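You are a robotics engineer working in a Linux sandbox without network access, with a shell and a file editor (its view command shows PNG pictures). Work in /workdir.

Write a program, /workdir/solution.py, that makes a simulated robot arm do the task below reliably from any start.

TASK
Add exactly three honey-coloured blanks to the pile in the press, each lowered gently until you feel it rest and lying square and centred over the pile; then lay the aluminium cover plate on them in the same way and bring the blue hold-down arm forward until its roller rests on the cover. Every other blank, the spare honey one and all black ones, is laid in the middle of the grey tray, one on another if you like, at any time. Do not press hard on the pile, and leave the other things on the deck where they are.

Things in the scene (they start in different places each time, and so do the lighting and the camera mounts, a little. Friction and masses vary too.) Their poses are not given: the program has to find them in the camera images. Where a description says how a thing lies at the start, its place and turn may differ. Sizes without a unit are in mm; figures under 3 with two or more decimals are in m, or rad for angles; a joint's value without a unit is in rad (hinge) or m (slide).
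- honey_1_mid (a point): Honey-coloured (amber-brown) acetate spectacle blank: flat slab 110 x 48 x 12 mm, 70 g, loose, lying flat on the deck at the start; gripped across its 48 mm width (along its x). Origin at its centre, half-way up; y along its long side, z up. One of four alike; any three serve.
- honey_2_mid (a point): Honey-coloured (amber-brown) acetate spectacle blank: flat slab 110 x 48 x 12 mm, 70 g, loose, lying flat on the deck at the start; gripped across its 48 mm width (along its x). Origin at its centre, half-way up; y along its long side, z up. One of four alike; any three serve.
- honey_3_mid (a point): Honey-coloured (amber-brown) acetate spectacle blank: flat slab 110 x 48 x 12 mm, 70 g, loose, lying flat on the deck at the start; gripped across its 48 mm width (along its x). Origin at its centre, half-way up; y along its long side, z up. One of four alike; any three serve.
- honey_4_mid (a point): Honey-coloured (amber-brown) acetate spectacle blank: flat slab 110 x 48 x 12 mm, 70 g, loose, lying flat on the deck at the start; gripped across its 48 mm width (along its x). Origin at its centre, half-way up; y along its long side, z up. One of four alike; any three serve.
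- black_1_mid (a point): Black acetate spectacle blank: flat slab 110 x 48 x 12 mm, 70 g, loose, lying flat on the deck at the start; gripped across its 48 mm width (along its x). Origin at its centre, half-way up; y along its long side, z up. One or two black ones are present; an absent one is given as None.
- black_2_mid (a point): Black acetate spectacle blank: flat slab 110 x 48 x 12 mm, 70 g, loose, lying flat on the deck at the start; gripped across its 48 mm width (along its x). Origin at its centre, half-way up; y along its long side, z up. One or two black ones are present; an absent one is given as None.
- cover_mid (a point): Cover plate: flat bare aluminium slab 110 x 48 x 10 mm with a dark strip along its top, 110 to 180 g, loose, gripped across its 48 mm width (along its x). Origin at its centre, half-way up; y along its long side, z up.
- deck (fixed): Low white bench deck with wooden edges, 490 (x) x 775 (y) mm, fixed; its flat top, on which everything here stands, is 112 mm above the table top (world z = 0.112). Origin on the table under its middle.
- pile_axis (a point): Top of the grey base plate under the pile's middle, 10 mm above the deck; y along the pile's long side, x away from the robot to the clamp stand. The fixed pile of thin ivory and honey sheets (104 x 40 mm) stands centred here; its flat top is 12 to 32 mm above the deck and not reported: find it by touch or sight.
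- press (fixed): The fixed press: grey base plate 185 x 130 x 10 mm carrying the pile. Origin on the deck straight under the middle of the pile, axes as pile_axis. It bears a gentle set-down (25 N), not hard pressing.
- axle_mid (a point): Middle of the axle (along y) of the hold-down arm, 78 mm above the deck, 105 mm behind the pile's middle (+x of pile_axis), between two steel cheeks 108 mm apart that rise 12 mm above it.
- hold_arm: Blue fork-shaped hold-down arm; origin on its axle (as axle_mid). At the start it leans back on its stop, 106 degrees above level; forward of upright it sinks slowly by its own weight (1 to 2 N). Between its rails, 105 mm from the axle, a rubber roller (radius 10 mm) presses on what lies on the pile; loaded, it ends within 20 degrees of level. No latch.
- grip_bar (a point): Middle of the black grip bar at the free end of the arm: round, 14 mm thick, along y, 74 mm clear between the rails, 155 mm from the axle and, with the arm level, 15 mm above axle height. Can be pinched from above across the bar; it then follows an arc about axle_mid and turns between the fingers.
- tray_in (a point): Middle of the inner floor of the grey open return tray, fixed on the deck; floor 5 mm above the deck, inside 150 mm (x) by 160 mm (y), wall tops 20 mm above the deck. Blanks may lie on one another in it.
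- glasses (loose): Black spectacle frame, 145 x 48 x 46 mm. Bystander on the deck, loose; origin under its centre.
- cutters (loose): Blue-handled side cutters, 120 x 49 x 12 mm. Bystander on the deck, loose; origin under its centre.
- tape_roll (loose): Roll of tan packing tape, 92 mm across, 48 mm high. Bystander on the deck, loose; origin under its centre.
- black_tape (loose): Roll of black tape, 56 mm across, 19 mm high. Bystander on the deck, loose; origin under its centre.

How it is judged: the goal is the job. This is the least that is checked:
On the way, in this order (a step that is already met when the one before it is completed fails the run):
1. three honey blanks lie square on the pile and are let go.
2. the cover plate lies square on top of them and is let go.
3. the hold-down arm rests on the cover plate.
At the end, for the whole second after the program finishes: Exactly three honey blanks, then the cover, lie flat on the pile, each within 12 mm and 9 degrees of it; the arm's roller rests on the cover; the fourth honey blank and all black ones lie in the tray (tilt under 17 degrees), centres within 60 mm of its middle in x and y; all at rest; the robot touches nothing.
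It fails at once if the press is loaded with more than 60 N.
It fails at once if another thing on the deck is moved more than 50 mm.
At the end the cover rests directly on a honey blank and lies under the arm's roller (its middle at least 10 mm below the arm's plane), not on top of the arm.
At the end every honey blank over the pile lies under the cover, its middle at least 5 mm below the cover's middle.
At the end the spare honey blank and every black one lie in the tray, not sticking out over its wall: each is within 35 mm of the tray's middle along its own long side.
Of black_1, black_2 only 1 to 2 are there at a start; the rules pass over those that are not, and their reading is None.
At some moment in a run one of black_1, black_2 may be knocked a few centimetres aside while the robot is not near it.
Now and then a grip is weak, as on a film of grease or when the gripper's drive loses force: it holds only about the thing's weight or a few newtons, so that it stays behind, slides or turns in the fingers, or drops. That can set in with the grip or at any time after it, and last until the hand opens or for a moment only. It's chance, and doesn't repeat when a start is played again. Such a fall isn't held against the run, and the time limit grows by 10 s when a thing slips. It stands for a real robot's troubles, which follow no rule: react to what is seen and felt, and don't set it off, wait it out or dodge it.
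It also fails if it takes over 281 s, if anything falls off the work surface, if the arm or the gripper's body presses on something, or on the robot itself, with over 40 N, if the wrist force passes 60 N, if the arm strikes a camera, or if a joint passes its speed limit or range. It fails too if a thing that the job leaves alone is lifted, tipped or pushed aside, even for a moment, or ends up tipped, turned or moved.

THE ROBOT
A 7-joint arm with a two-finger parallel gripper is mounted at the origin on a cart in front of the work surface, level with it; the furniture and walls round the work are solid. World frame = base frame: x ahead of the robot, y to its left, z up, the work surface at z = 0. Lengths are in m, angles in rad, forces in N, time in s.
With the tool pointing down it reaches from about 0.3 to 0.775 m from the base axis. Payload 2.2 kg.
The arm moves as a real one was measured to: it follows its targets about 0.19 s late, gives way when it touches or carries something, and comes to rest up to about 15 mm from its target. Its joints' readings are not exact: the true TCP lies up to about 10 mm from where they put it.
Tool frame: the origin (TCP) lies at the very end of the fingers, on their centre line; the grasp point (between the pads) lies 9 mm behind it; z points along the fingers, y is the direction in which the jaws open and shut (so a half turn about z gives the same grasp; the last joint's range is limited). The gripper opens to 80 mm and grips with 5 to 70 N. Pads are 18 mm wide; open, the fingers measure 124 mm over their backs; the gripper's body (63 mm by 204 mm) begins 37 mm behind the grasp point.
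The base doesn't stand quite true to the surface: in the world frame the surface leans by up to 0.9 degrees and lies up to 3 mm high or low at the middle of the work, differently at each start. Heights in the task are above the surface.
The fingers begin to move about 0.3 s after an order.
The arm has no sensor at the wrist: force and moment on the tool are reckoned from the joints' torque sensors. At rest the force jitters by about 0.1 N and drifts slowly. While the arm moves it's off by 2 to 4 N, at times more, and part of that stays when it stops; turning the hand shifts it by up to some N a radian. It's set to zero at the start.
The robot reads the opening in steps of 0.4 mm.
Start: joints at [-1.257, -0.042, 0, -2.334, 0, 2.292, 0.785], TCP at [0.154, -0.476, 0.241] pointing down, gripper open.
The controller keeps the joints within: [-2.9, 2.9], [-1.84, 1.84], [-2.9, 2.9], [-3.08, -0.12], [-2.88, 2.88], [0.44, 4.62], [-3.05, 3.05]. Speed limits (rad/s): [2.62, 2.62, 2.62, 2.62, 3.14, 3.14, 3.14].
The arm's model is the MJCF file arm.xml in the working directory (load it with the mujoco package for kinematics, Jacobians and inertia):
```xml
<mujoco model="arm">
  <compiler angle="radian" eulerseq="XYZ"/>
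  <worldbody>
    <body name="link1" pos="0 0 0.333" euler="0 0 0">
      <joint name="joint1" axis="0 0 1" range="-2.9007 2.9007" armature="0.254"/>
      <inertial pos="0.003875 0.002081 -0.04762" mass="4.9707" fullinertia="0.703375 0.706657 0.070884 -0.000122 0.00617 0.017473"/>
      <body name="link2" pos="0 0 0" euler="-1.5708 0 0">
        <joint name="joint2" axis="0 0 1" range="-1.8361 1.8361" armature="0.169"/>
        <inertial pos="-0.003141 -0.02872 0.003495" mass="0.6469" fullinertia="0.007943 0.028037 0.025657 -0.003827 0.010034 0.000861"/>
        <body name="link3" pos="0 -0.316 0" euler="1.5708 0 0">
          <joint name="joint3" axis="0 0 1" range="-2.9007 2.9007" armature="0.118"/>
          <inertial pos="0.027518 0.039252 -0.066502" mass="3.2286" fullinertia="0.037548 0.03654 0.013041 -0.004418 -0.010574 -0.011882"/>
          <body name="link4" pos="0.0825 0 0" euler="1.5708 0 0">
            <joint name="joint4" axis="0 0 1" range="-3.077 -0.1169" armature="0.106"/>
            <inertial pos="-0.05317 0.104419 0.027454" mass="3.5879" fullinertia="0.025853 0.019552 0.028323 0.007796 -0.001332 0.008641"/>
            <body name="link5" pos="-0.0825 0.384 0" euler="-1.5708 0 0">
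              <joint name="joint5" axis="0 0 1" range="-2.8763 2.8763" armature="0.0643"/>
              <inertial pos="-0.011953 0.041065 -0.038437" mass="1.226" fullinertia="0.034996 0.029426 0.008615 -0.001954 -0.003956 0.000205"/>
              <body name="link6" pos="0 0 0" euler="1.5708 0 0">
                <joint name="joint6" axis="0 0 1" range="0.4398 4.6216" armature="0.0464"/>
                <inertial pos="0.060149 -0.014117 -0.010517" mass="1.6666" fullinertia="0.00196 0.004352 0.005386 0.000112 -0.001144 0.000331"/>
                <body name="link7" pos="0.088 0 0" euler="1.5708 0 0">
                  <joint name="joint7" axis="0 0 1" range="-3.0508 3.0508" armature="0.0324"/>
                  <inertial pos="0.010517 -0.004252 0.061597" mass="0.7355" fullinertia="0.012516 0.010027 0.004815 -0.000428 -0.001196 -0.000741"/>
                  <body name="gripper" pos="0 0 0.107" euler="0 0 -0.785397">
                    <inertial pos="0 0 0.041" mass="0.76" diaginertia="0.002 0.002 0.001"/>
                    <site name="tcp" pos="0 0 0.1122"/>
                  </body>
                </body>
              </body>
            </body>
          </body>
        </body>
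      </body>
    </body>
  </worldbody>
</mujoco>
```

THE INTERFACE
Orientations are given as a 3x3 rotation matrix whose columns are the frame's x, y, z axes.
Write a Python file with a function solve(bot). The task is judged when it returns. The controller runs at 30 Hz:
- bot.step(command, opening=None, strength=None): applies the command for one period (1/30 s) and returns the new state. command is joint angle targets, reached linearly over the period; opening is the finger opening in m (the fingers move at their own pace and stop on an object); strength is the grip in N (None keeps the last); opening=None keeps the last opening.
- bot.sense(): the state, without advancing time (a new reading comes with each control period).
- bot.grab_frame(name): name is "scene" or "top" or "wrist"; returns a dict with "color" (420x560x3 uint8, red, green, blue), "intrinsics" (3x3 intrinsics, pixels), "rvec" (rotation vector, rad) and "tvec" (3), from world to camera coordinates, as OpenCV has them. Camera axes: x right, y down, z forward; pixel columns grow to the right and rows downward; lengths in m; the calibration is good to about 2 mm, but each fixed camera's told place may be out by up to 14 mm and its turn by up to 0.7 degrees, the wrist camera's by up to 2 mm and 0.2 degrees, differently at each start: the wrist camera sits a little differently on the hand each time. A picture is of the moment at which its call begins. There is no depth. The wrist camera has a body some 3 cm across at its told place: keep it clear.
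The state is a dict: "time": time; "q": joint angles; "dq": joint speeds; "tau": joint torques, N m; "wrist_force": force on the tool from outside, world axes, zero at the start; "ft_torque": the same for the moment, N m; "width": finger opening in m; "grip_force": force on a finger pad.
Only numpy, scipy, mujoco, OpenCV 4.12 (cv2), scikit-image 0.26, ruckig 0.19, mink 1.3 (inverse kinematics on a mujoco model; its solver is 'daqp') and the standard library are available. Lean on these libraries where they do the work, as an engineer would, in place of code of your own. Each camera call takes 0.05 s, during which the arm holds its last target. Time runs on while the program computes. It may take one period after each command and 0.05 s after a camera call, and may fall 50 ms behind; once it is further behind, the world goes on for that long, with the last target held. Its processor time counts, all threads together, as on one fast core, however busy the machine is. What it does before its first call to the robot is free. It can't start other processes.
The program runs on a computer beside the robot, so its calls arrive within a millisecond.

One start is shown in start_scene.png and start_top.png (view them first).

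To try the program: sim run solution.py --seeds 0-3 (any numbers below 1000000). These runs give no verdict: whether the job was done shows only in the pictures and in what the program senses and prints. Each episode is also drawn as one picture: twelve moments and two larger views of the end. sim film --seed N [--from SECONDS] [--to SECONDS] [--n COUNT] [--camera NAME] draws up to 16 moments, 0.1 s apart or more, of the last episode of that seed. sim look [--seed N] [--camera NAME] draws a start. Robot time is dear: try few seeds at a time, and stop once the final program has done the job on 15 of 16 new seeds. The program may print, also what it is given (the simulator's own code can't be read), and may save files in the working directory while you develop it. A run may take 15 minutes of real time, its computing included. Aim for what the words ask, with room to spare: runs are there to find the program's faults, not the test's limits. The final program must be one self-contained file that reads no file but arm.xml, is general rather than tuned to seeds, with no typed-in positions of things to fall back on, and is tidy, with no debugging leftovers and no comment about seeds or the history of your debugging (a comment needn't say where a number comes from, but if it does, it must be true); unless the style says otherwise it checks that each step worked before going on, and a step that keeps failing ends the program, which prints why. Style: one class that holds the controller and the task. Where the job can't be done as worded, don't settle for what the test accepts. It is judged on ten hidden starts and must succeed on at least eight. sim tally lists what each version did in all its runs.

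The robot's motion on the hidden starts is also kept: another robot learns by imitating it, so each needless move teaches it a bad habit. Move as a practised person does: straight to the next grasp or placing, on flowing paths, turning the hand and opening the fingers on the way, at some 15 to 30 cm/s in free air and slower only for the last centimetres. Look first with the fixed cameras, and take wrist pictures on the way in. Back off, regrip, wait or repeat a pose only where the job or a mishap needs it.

View /workdir/start_scene.png

View /workdir/start_top.png

```bash
cd /workdir; ls -la; sim --help; nproc; python -V
```

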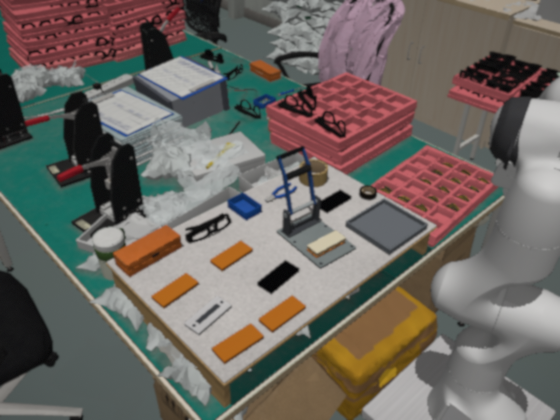

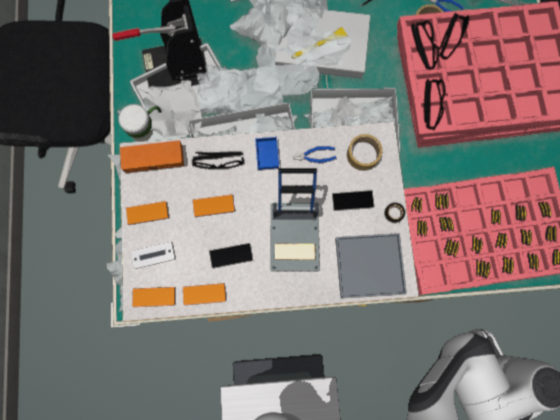

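```text
total 616
drwxr-xr-x  3 agent agent   4096 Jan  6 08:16 .
drwxr-xr-x 23 root  root    4096 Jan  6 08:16 ..
-rw-r--r--  1 agent agent   2539 Jan  1  1970 arm.xml
drwxr-xr-x  2 agent agent   4096 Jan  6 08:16 pics
-rw-r--r--  1 agent agent 314196 Jan  1  1970 start_scene.png
-rw-r--r--  1 agent agent 298131 Jan  1  1970 start_top.png
usage: sim [-h] {run,look,film,tally} ...

positional arguments:
  {run,look,film,tally}

options:
  -h, --help            show this help message and exit
4
Python 3.13.15
```

```bash
cd /workdir; for c in run look film tally; do sim $c --help; done; ls pics; sim look --seed 1; sim look --seed 2 --camera top; sim look --seed 2 --camera wrist; ls pics
```

```text
usage: sim run [-h] [--seeds SEEDS] [--film] program

positional arguments:
  program

options:
  -h, --help     show this help message and exit
  --seeds SEEDS
  --film
usage: sim look [-h] [--seed SEED] [--camera CAMERA]

options:
  -h, --help       show this help message and exit
  --seed SEED
  --camera CAMERA
usage: sim film [-h] [--seed SEED] [--from START] [--to STOP] [--n N]
                [--camera CAMERA]

options:
  -h, --help       show this help message and exit
  --seed SEED
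  --from START
  --to STOP
  --n N
  --camera CAMERA
usage: sim tally [-h] [program]

positional arguments:
  program

options:
  -h, --help  show this help message and exit
picture: /workdir/pics/look_1.png
picture: /workdir/pics/look_2.png
picture: /workdir/pics/look_3.png
look_1.png
look_2.png
look_3.png
```

View /workdir/pics/look_1.png

View /workdir/pics/look_2.png

View /workdir/pics/look_3.png

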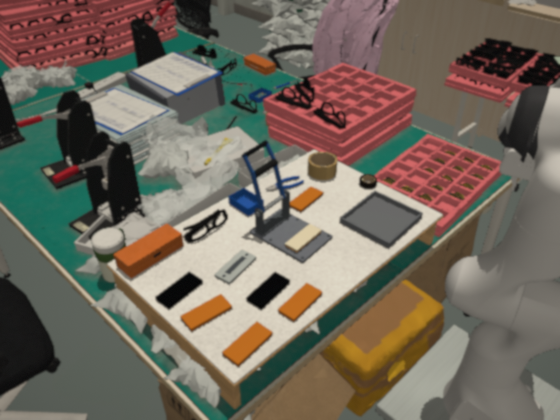

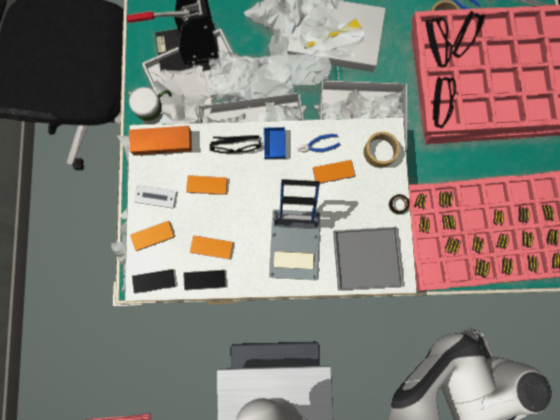

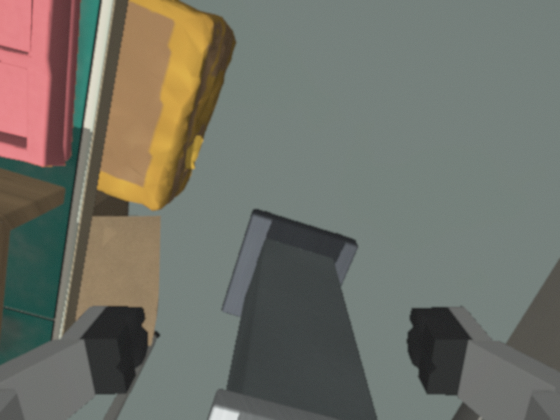

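```bash
cd /workdir; mkdir -p data; cat > probe0.py <<'E'
import numpy as np, pickle, glob
def solve(bot):
    s=bot.sense()
    d={n:bot.grab_frame(n) for n in ("top","scene","wrist")}
    d['s']=s
    k=len(glob.glob('/workdir/data/s*.pkl'))
    import os,time
    pickle.dump(d,open('/workdir/data/s%d.pkl'%(int(time.time()*1000)%10**8),'wb'))
    np.set_printoptions(precision=4,suppress=True)
    import cv2
    for n in ("top","scene","wrist"):
        f=d[n];R=cv2.Rodrigues(np.array(f['rvec']))[0]
        print(n,np.array(f['intrinsics']).ravel(),-R.T@f['tvec'],R.ravel())
    print(s)
E
time sim run probe0.py --seeds 0-11; ls data pics
```

```text
seed 0: ran (1.45 s)
  peaks (forces smoothed over 0.04 s; joint_speed as a share of its limit): {'wrist_N': 0.05, 'joint_speed': 0.0}
  printed:
    top [521.0608   0.     273.5131   0.     521.0608 203.3416   0.       0.
       1.    ] [ 0.3513 -0.0098  1.5019] [-0.0031 -1.     -0.0065 -0.9815  0.0043 -0.1912  0.1912  0.0058 -0.9815]
    scene [539.3295   0.     279.6724   0.     539.3295 207.4088   0.       0.
       1.    ] [-0.19    0.7389  1.0643] [-0.7335 -0.6791 -0.0276 -0.4092  0.4736 -0.7799  0.5427 -0.5608 -0.6253]
    wrist [356.2388   0.     283.8326   0.     356.2388 207.1891   0.       0.
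       1.    ] [ 0.1724 -0.5391  0.332 ] [-0.9516 -0.3073  0.0004 -0.2916  0.9034  0.3142 -0.0969  0.2989 -0.9493]
    {'time': 0.0, 'q': array([-1.2571, -0.0419,  0.0001, -2.3375, -0.    ,  2.2925,  0.7854]), 'dq': array([-0.0023, -0.0015, -0.0019, -0.0001,  0.0013,  0.0038,  0.0003]), 'tau': array([ -0.0702, -26.8886,  -0.1064,  21.2732,   0.4724,   2.4214,
             0.0435]), 'wrist_force': array([0., 0., 0.]), 'ft_torque': array([-0.0018, -0.0012, -0.0028]), 'grip_force': 0.0, 'width': 0.08034}
seed 1: ran (1.45 s)
  peaks (forces smoothed over 0.04 s; joint_speed as a share of its limit): {'wrist_N': 0.06, 'joint_speed': 0.0}
  printed:
    top [521.0608   0.     273.5131   0.     521.0608 203.3416   0.       0.
       1.    ] [ 0.3593 -0.0037  1.4911] [-0.0188 -0.9998 -0.0007 -0.9876  0.0186 -0.1558  0.1558 -0.0023 -0.9878]
    scene [539.3295   0.     279.6724   0.     539.3295 207.4088   0.       0.
       1.    ] [-0.1576  0.7694  1.0586] [-0.7021 -0.7121  0.0016 -0.4441  0.4361 -0.7826  0.5566 -0.5502 -0.6225]
    wrist [356.2388   0.     283.8326   0.     356.2388 207.1891   0.       0.
       1.    ] [ 0.1724 -0.5391  0.332 ] [-0.9516 -0.3073  0.0004 -0.2916  0.9035  0.3142 -0.0969  0.2989 -0.9493]
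    {'time': 0.0, 'q': array([-1.2571, -0.0419,  0.0001, -2.3375,  0.    ,  2.2925,  0.7854]), 'dq': array([-0.002 , -0.0002,  0.0022,  0.0017,  0.0012,  0.0018,  0.0011]), 'tau': array([  0.3258, -26.9898,   0.3011,  21.2302,   0.4725,   2.4153,
             0.0433]), 'wrist_force': array([0., 0., 0.]), 'ft_torque': array([ 0.0027, -0.0063,  0.0019]), 'grip_force': 0.0, 'width': 0.08034}
seed 2: ran (1.45 s)
  peaks (forces smoothed over 0.04 s; joint_speed as a share of its limit): {'wrist_N': 0.07, 'joint_speed': 0.0}
  printed:
    top [521.0608   0.     273.5131   0.     521.0608 203.3416   0.       0.
       1.    ] [ 0.3301 -0.0321  1.5247] [-0.0302 -0.9993 -0.0209 -0.9807  0.0336 -0.1926  0.1932  0.0147 -0.981 ]
    scene [539.3295   0.     279.6724   0.     539.3295 207.4088   0.       0.
       1.    ] [-0.2003  0.7429  1.061 ] [-0.7085 -0.7056 -0.0124 -0.4345  0.45   -0.7802  0.556  -0.5474 -0.6255]
    wrist [356.2388   0.     283.8326   0.     356.2388 207.1891   0.       0.
       1.    ] [ 0.1724 -0.5391  0.332 ] [-0.9516 -0.3073  0.0004 -0.2916  0.9034  0.3142 -0.0969  0.2989 -0.9493]
    {'time': 0.0, 'q': array([-1.2571, -0.0419,  0.0001, -2.3375, -0.    ,  2.2925,  0.7854]), 'dq': array([ 0.0014,  0.001 ,  0.0013, -0.0016,  0.0011,  0.0008,  0.0003]), 'tau': array([ -0.1634, -26.8638,  -0.2097,  21.2838,   0.4762,   2.4239,
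             0.0348]), 'wrist_force': array([0., 0., 0.]), 'ft_torque': array([ 0.0007,  0.0036, -0.002 ]), 'grip_force': 0.0, 'width': 0.08034}
seed 3: ran (1.45 s)
  peaks (forces smoothed over 0.04 s; joint_speed as a share of its limit): {'wrist_N': 0.09, 'joint_speed': 0.0}
  printed:
    top [521.0608   0.     273.5131   0.     521.0608 203.3416   0.       0.
       1.    ] [ 0.3259 -0.0227  1.5132] [-0.012  -0.9999 -0.005  -0.9818  0.0127 -0.1894  0.1895  0.0026 -0.9819]
    scene [539.3295   0.     279.6724   0.     539.3295 207.4088   0.       0.
       1.    ] [-0.2011  0.7629  1.0499] [-0.6934 -0.7205  0.0061 -0.4405  0.4172 -0.7949  0.5702 -0.5539 -0.6067]
    wrist [356.2388   0.     283.8326   0.     356.2388 207.1891   0.       0.
       1.    ] [ 0.1725 -0.5391  0.332 ] [-0.9516 -0.3073  0.0004 -0.2916  0.9034  0.3142 -0.097   0.2989 -0.9493]
    {'time': 0.0, 'q': array([-1.2571, -0.0419,  0.0001, -2.3375,  0.    ,  2.2925,  0.7854]), 'dq': array([ 0.0002,  0.0013, -0.0004, -0.0013,  0.    , -0.0017, -0.0001]), 'tau': array([ -0.4098, -27.071 ,  -0.469 ,  21.1711,   0.4755,   2.4117,
             0.0459]), 'wrist_force': array([0., 0., 0.]), 'ft_torque': array([-0.0018, -0.0025, -0.0039]), 'grip_force': 0.0, 'width': 0.08034}
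seed 4: ran (1.45 s)
  peaks (forces smoothed over 0.04 s; joint_speed as a share of its limit): {'wrist_N': 0.07, 'joint_speed': 0.0}
  printed:
    top [521.0608   0.     273.5131   0.     521.0608 203.3416   0.       0.
       1.    ] [ 0.3577 -0.0039  1.4864] [-0.0377 -0.9993  0.0048 -0.9821  0.0361 -0.1849  0.1846 -0.0117 -0.9827]
    scene [539.3295   0.     279.6724   0.     539.3295 207.4088   0.       0.
       1.    ] [-0.1702  0.7787  1.0865] [-0.7089 -0.7051  0.0177 -0.4515  0.4344 -0.7794  0.5419 -0.5605 -0.6263]
    wrist [356.2388   0.     283.8326   0.     356.2388 207.1891   0.       0.
       1.    ] [ 0.1724 -0.5391  0.332 ] [-0.9516 -0.3073  0.0004 -0.2916  0.9035  0.3142 -0.0969  0.2989 -0.9493]
    {'time': 0.0, 'q': array([-1.2571, -0.0419,  0.0001, -2.3375,  0.    ,  2.2925,  0.7854]), 'dq': array([-0.0007, -0.0009, -0.0011,  0.0004,  0.0006, -0.0004,  0.0003]), 'tau': array([  0.2535, -27.0678,   0.2142,  21.1918,   0.4635,   2.4184,
             0.033 ]), 'wrist_force': array([0., 0., 0.]), 'ft_torque': array([ 0.0072, -0.0052,  0.0077]), 'grip_force': 0.0, 'width': 0.08034}
seed 5: ran (1.45 s)
  peaks (forces smoothed over 0.04 s; joint_speed as a share of its limit): {'wrist_N': 0.06, 'joint_speed': 0.0}
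  printed:
    top [521.0608   0.     273.5131   0.     521.0608 203.3416   0.       0.
       1.    ] [ 0.322  -0.0286  1.5129] [-0.0432 -0.9989 -0.0161 -0.9788  0.0456 -0.1995  0.2     0.0072 -0.9798]
    scene [539.3295   0.     279.6724   0.     539.3295 207.4088   0.       0.
       1.    ] [-0.1793  0.7669  1.0625] [-0.7035 -0.7105 -0.0144 -0.4201  0.4321 -0.798   0.5732 -0.5554 -0.6024]
    wrist [356.2388   0.     283.8326   0.     356.2388 207.1891   0.       0.
       1.    ] [ 0.1724 -0.5391  0.332 ] [-0.9516 -0.3073  0.0004 -0.2916  0.9034  0.3142 -0.0969  0.2989 -0.9493]
    {'time': 0.0, 'q': array([-1.2571, -0.0419,  0.0001, -2.3375,  0.    ,  2.2925,  0.7854]), 'dq': array([-0.0012, -0.0025,  0.0008, -0.0003,  0.0007, -0.0027, -0.0008]), 'tau': array([ -0.1073, -26.7992,  -0.1494,  21.3075,   0.4716,   2.4275,
             0.0466]), 'wrist_force': array([0., 0., 0.]), 'ft_torque': array([-0.0006,  0.0016,  0.0026]), 'grip_force': 0.0, 'width': 0.08034}
seed 6: ran (1.45 s)
  peaks (forces smoothed over 0.04 s; joint_speed as a share of its limit): {'wrist_N': 0.08, 'joint_speed': 0.0}
  printed:
    top [521.0608   0.     273.5131   0.     521.0608 203.3416   0.       0.
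       1.    ] [ 0.3421 -0.0298  1.5255] [ 0.0267 -0.9996  0.0007 -0.9841 -0.0264 -0.1757  0.1757  0.004  -0.9844]
    scene [539.3295   0.     279.6724   0.     539.3295 207.4088   0.       0.
       1.    ] [-0.1591  0.7796  1.0918] [-0.7192 -0.6946 -0.0154 -0.4211  0.4534 -0.7856  0.5527 -0.5585 -0.6186]
    wrist [356.2388   0.     283.8326   0.     356.2388 207.1891   0.       0.
       1.    ] [ 0.1724 -0.5391  0.332 ] [-0.9516 -0.3073  0.0004 -0.2916  0.9034  0.3142 -0.0969  0.2989 -0.9493]
    {'time': 0.0, 'q': array([-1.2571, -0.0419,  0.0001, -2.3375, -0.    ,  2.2925,  0.7854]), 'dq': array([ 0.0001, -0.0015, -0.0009,  0.0008,  0.0008, -0.0005, -0.0002]), 'tau': array([  0.2573, -26.9303,   0.2193,  21.2514,   0.4608,   2.4218,
             0.0377]), 'wrist_force': array([0., 0., 0.]), 'ft_torque': array([0.0032, 0.0012, 0.0015]), 'grip_force': 0.0, 'width': 0.08034}
seed 7: ran (1.45 s)
  peaks (forces smoothed over 0.04 s; joint_speed as a share of its limit): {'wrist_N': 0.07, 'joint_speed': 0.0}
  printed:
    top [521.0608   0.     273.5131   0.     521.0608 203.3416   0.       0.
       1.    ] [ 0.3297 -0.0183  1.4868] [-0.0122 -0.9998  0.0125 -0.9818  0.0096 -0.1897  0.1896 -0.0146 -0.9818]
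    scene [539.3295   0.     279.6724   0.     539.3295 207.4088   0.       0.
       1.    ] [-0.2138  0.7483  1.0522] [-0.7107 -0.7031 -0.0232 -0.4082  0.439  -0.8004  0.5729 -0.5594 -0.599 ]
    wrist [356.2388   0.     283.8326   0.     356.2388 207.1891   0.       0.
       1.    ] [ 0.1724 -0.5391  0.332 ] [-0.9516 -0.3073  0.0004 -0.2916  0.9034  0.3142 -0.097   0.2989 -0.9493]
    {'time': 0.0, 'q': array([-1.2571, -0.0419,  0.0001, -2.3375,  0.    ,  2.2925,  0.7854]), 'dq': array([ 0.0001, -0.0001,  0.0019, -0.0015,  0.001 ,  0.0006, -0.001 ]), 'tau': array([ -0.2754, -26.861 ,  -0.3466,  21.2948,   0.4736,   2.4153,
             0.0443]), 'wrist_force': array([0., 0., 0.]), 'ft_torque': array([-0.0039,  0.0026,  0.007 ]), 'grip_force': 0.0, 'width': 0.08034}
seed 8: ran (1.45 s)
  peaks (forces smoothed over 0.04 s; joint_speed as a share of its limit): {'wrist_N': 0.04, 'joint_speed': 0.0}
  printed:
    top [521.0608   0.     273.5131   0.     521.0608 203.3416   0.       0.
       1.    ] [ 0.3282 -0.0046  1.5146] [-0.103  -0.9947 -0.0034 -0.9745  0.1016 -0.2001  0.1994 -0.0173 -0.9798]
    scene [539.3295   0.     279.6724   0.     539.3295 207.4088   0.       0.
       1.    ] [-0.195   0.7734  1.0727] [-0.6905 -0.7231  0.017  -0.4402  0.4015 -0.8031  0.5739 -0.5621 -0.5956]
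    wrist [356.2388   0.     283.8326   0.     356.2388 207.1891   0.       0.
       1.    ] [ 0.1724 -0.5391  0.332 ] [-0.9516 -0.3073  0.0004 -0.2916  0.9035  0.3142 -0.0969  0.2989 -0.9493]
    {'time': 0.0, 'q': array([-1.2571, -0.0419,  0.0001, -2.3375,  0.    ,  2.2925,  0.7854]), 'dq': array([ 0.0001,  0.0001,  0.0001,  0.0008,  0.0008, -0.0015, -0.0021]), 'tau': array([  0.1631, -27.0645,   0.1093,  21.1846,   0.4703,   2.4091,
             0.0367]), 'wrist_force': array([0., 0., 0.]), 'ft_torque': array([-0.0008,  0.0043, -0.0045]), 'grip_force': 0.0, 'width': 0.08034}
seed 9: ran (1.45 s)
  peaks (forces smoothed over 0.04 s; joint_speed as a share of its limit): {'wrist_N': 0.05, 'joint_speed': 0.0}
  printed:
    top [521.0608   0.     273.5131   0.     521.0608 203.3416   0.       0.
       1.    ] [ 0.3396 -0.0013  1.5179] [ 0.0764 -0.997   0.0086 -0.9778 -0.0766 -0.1952  0.1952  0.0065 -0.9807]
    scene [539.3295   0.     279.6724   0.     539.3295 207.4088   0.       0.
       1.    ] [-0.1881  0.79    1.0547] [-0.7338 -0.6794 -0.0002 -0.4068  0.4396 -0.8008  0.5441 -0.5875 -0.599 ]
    wrist [356.2388   0.     283.8326   0.     356.2388 207.1891   0.       0.
       1.    ] [ 0.1724 -0.5391  0.332 ] [-0.9516 -0.3073  0.0004 -0.2916  0.9035  0.3142 -0.0969  0.2989 -0.9494]
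    {'time': 0.0, 'q': array([-1.2571, -0.0419,  0.0001, -2.3375, -0.    ,  2.2925,  0.7854]), 'dq': array([-0.0007, -0.0007,  0.0004, -0.0015,  0.    ,  0.0007,  0.0004]), 'tau': array([  0.3053, -27.1163,   0.2871,  21.1685,   0.4598,   2.3986,
             0.0322]), 'wrist_force': array([0., 0., 0.]), 'ft_torque': array([ 0.0015,  0.0045, -0.0003]), 'grip_force': 0.0, 'width': 0.08034}
seed 10: ran (1.45 s)
  peaks (forces smoothed over 0.04 s; joint_speed as a share of its limit): {'wrist_N': 0.06, 'joint_speed': 0.0}
  printed:
    top [521.0608   0.     273.5131   0.     521.0608 203.3416   0.       0.
       1.    ] [ 0.3503 -0.0263  1.5243] [-0.031  -0.9995 -0.0017 -0.9841  0.0308 -0.175   0.175  -0.0037 -0.9846]
    scene [539.3295   0.     279.6724   0.     539.3295 207.4088   0.       0.
       1.    ] [-0.1928  0.7702  1.0658] [-0.6924 -0.7213  0.0195 -0.453   0.4136 -0.7898  0.5616 -0.5556 -0.6131]
    wrist [356.2388   0.     283.8326   0.     356.2388 207.1891   0.       0.
       1.    ] [ 0.1724 -0.5391  0.332 ] [-0.9516 -0.3073  0.0004 -0.2916  0.9034  0.3142 -0.0969  0.2989 -0.9493]
    {'time': 0.0, 'q': array([-1.2571, -0.0419,  0.0001, -2.3375,  0.    ,  2.2925,  0.7854]), 'dq': array([ 0.0014, -0.0009,  0.0004, -0.0002,  0.0001, -0.0007, -0.0013]), 'tau': array([  0.2152, -26.8661,   0.1739,  21.2717,   0.475 ,   2.4259,
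             0.0318]), 'wrist_force': array([0., 0., 0.]), 'ft_torque': array([ 0.0044, -0.0045,  0.0036]), 'grip_force': 0.0, 'width': 0.08034}
seed 11: ran (1.45 s)
  peaks (forces smoothed over 0.04 s; joint_speed as a share of its limit): {'wrist_N': 0.05, 'joint_speed': 0.0}
  printed:
    top [521.0608   0.     273.5131   0.     521.0608 203.3416   0.       0.
       1.    ] [ 0.3095 -0.0034  1.4851] [ 0.0182 -0.9998  0.0079 -0.977  -0.0195 -0.2123  0.2125 -0.0038 -0.9772]
    scene [539.3295   0.     279.6724   0.     539.3295 207.4088   0.       0.
       1.    ] [-0.2107  0.7789  1.0586] [-0.6901 -0.7234  0.0224 -0.4553  0.4099 -0.7904  0.5626 -0.5556 -0.6122]
    wrist [356.2388   0.     283.8326   0.     356.2388 207.1891   0.       0.
       1.    ] [ 0.1724 -0.5391  0.332 ] [-0.9516 -0.3073  0.0004 -0.2916  0.9035  0.3142 -0.0969  0.2989 -0.9494]
    {'time': 0.0, 'q': array([-1.2571, -0.0419,  0.0001, -2.3375,  0.    ,  2.2925,  0.7854]), 'dq': array([-0.0021, -0.002 , -0.0003, -0.0009, -0.0002, -0.0013, -0.0018]), 'tau': array([ -0.0815, -27.2069,  -0.1544,  21.1224,   0.4582,   2.3868,
             0.0404]), 'wrist_force': array([0., 0., 0.]), 'ft_torque': array([ 0.0009, -0.0066, -0.0045]), 'grip_force': 0.0, 'width': 0.08034}
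12 run
data:
s23524480.pkl
s23524682.pkl
s23526049.pkl
s23526082.pkl
s23531679.pkl
s23532764.pkl
s23533337.pkl
s23535345.pkl
s23539888.pkl
s23540046.pkl
s23540172.pkl
s23542683.pkl

pics:
look_1.png
look_2.png
look_3.png

real	0m23.846s
user	0m0.035s
sys	0m0.009s
```

```bash
cd /workdir; cat > rect.py <<'E'
import numpy as np,cv2,pickle,glob
def rect(f,z,x0=0.2,x1=0.8,y0=-0.45,y1=0.45,res=0.0015):
    K=np.array(f['intrinsics']);R=cv2.Rodrigues(np.array(f['rvec']))[0];t=np.array(f['tvec'])
    A=np.array([[0,-res,x1],[-res,0,y1],[0,0,z]])
    H=K@(R@A+np.outer(t,[0,0,1]))
    return cv2.warpPerspective(f['color'],H,(int((y1-y0)/res),int((x1-x0)/res)),flags=cv2.WARP_INVERSE_MAP|cv2.INTER_CUBIC)
if __name__=='__main__':
    ims=[rect(pickle.load(open(p,'rb'))['top'],0.124) for p in sorted(glob.glob('data/s*.pkl'))]
    cv2.imwrite('pics/a.png',np.vstack([np.hstack(ims[i:i+3]) for i in range(0,12,3)])[:,:,::-1])
    d=pickle.load(open(sorted(glob.glob('data/s*.pkl'))[0],'rb'))
    cv2.imwrite('pics/b.png',np.vstack([rect(d[n],0.124,res=0.0008) for n in('top','scene')])[:,:,::-1])
E
python rect.py
```

View /workdir/pics/a.png

View /workdir/pics/b.png

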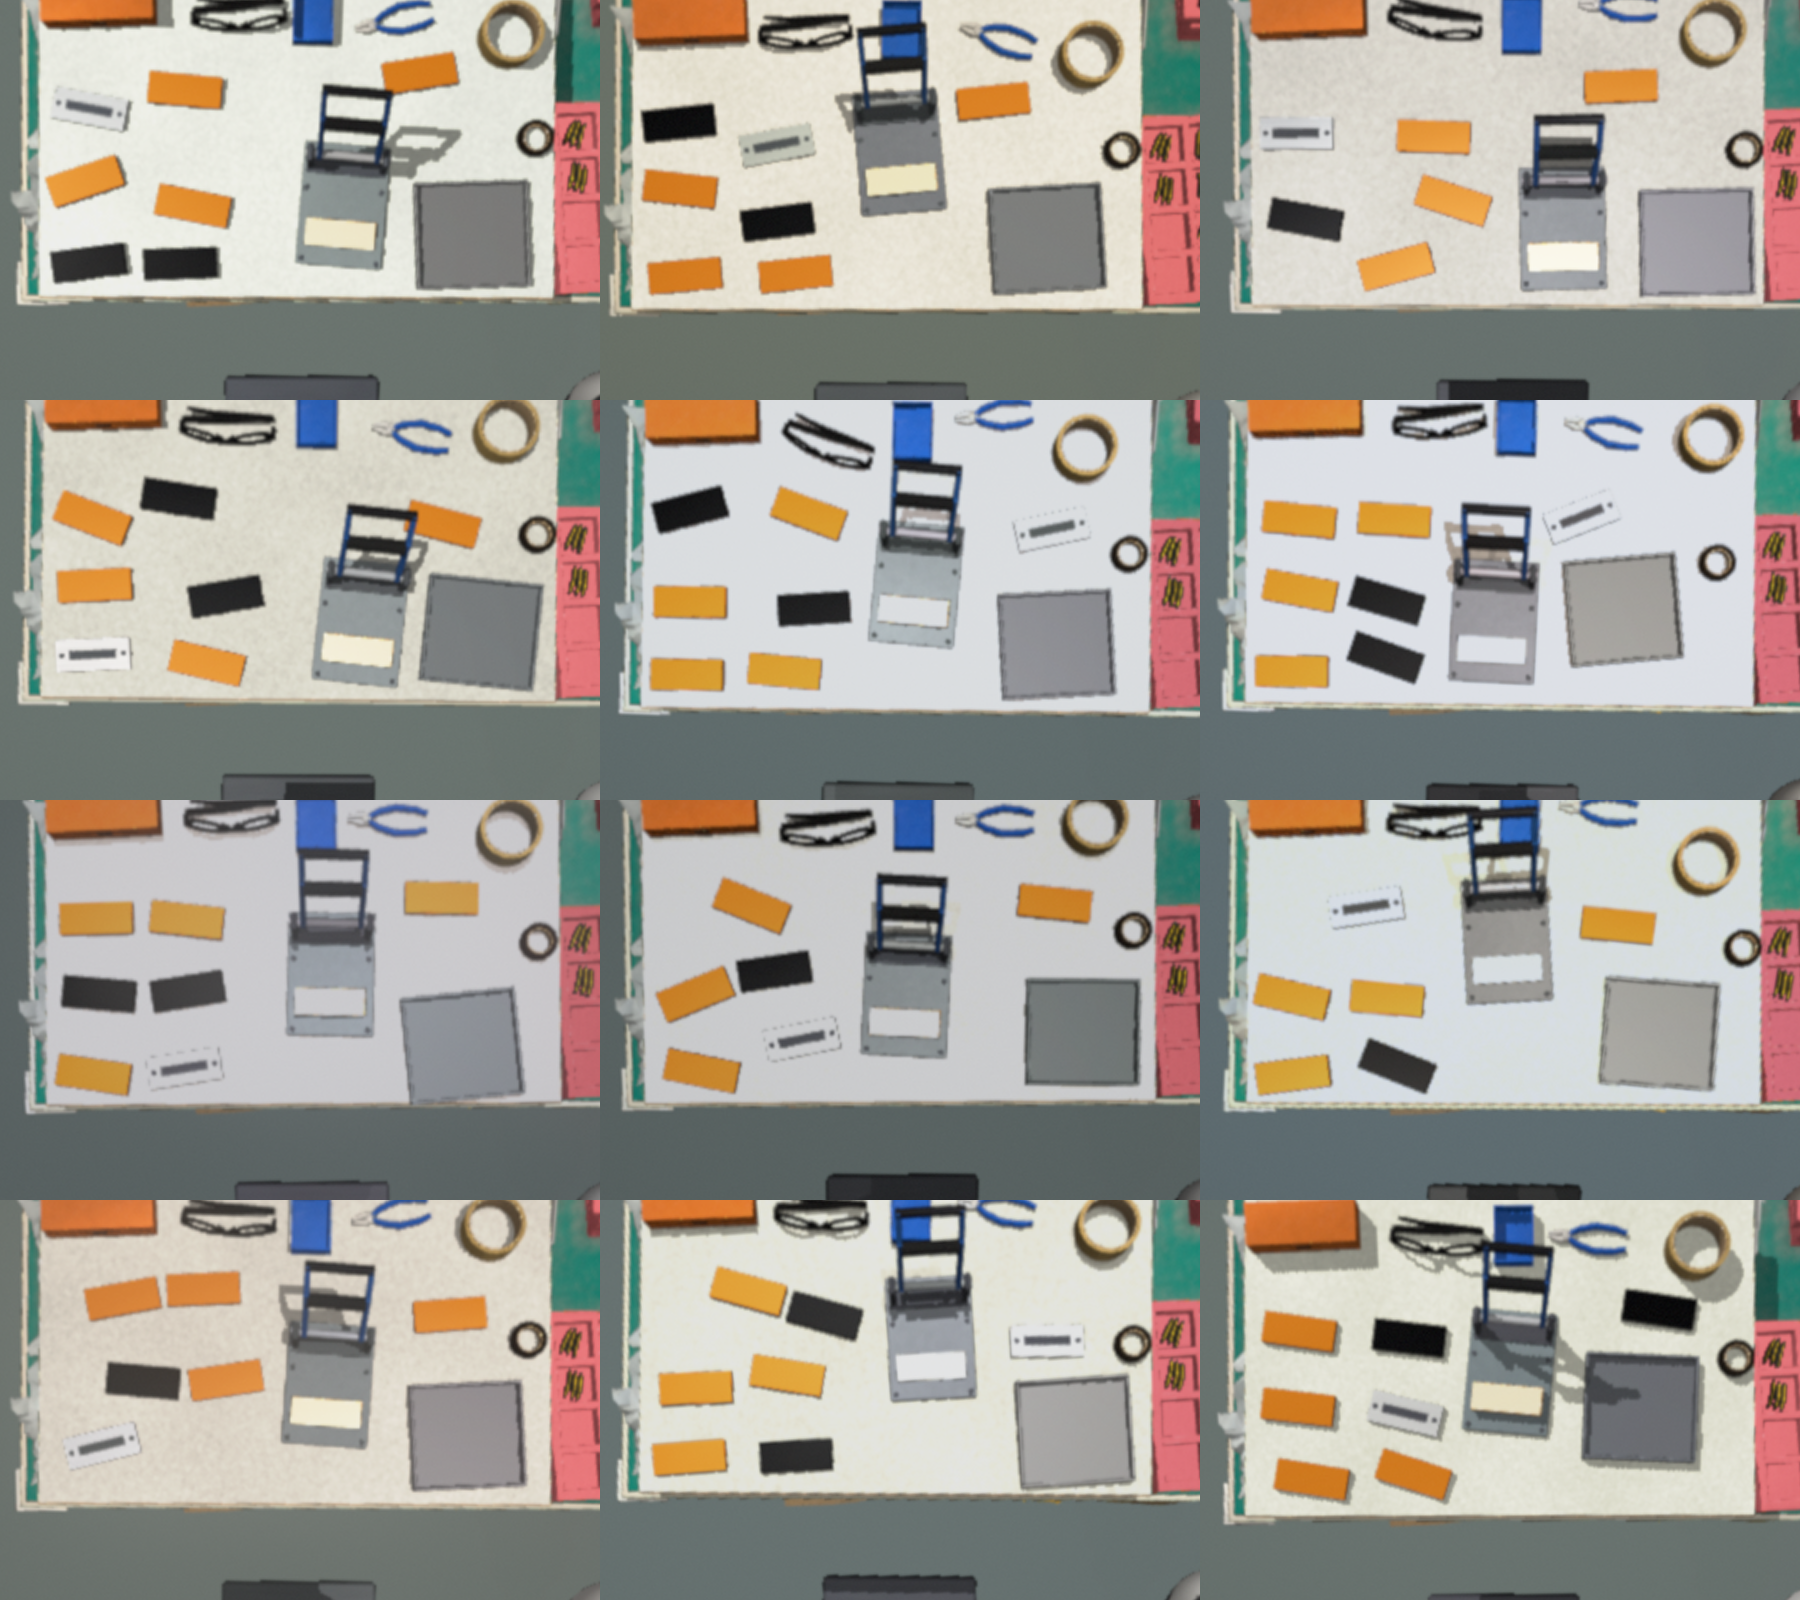

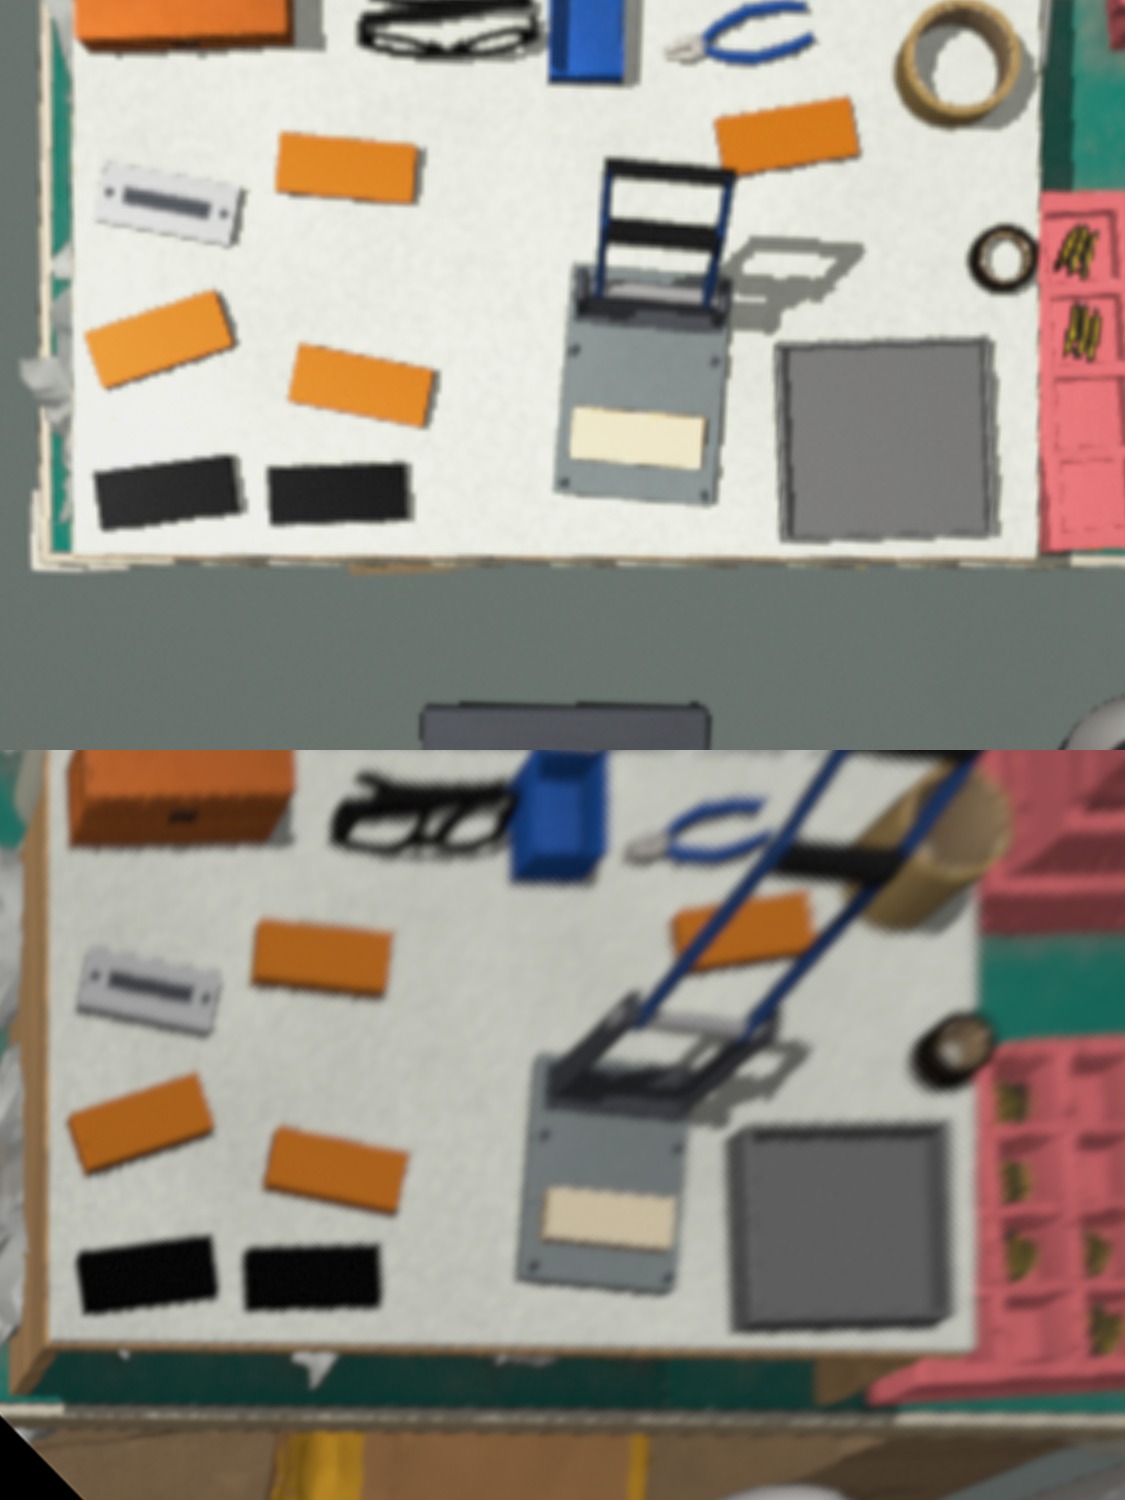

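```bash
cd /workdir; cat > probe1.py <<'E'
import numpy as np, pickle, mujoco, mink, cv2
from scipy.spatial.transform import Rotation as Ro
m=mujoco.MjModel.from_xml_path('arm.xml'); cfg=mink.Configuration(m)
task=mink.FrameTask('tcp','site',1.0,1.0,lm_damping=1e-6); post=mink.PostureTask(m,cost=[0,0,.02,0,0,0,0]); post.set_target(np.zeros(7))
def Rof(yaw,tilt=0): return (Ro.from_euler('z',yaw)*Ro.from_euler('x',np.pi)*Ro.from_euler('y',tilt)).as_matrix()
def ik(p):
    task.set_target(mink.SE3.from_rotation_and_translation(mink.SO3.from_matrix(Rof(p[3],p[4])),p[:3]))
    for _ in range(3): cfg.integrate_inplace(mink.solve_ik(cfg,[task,post],1.0,'daqp',damping=1e-6),1.0)
    return cfg.q.copy()
def solve(bot):
    s=bot.sense(); cfg.update(np.array(s['q'])); log=[];pics=[]
    pics.append(('top',bot.grab_frame('top'),s))
    T=cfg.get_transform_frame_to_world('tcp','site'); cur=np.r_[T.translation(),-1.257,0]
    def go(p,T,hold=20,op=None):
        nonlocal cur
        p=np.array(p,float);n=int(T*30)
        for i in range(1,n+hold+1):
            u=min(1,i/n);u=u**3*(10-15*u+6*u*u)
            x=cur+(p-cur)*u;q=ik(x);s=bot.step(q,opening=op);log.append((x,q,s))
        cur=p; pics.append(('wrist',bot.grab_frame('wrist'),s))
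    h=np.pi/2
    go([.44,-.25,.30,-h,0],2)
    go([.42,-.02,.33,0,0],2)
    go([.40,-.02,.26,0,-.5],1.5)
    go([.44,-.03,.28,h,0],2)
    go([.44,-.03,.23,h,0],1)
    go([.52,.14,.25,h,0],1.5,op=0.04)
    go([.57,.10,.20,h,.6],1.5,op=0.08)
    go([.52,.33,.25,h,0],1.5)
    go([.52,.33,.19,h,0],1)
    go([.52,.33,.16,h,0],2.5)
    go([.40,.22,.2,h,0],1.)
    pickle.dump((log,pics),open('/workdir/data/p1.pkl','wb'))
E
sim run probe1.py --seeds 0; python - <<'E'
import pickle,cv2,numpy as np
log,pics=pickle.load(open('/workdir/data/p1.pkl','rb'))
ims=[p[1]['color'] for p in pics]
cv2.imwrite('/workdir/pics/a.png',np.vstack([np.hstack(ims[i:i+3]) for i in range(0,12,3)])[:,:,::-1])
E
python -c "import matplotlib"; ls pics
```

View /workdir/pics/a.png

```text
seed 0: ran (26.73 s)
  peaks (forces smoothed over 0.04 s; joint_speed as a share of its limit): {'wrist_N': 1.5, 'joint_speed': 0.49}
seed 0 drawn, picture: /workdir/pics/film_13_0.png
1 run
a.png
b.png
film_13_0.png
look_1.png
look_2.png
look_3.png
Traceback (most recent call last):
  File "<string>", line 1, in <module>
    import matplotlib
ModuleNotFoundError: No module named 'matplotlib'
```

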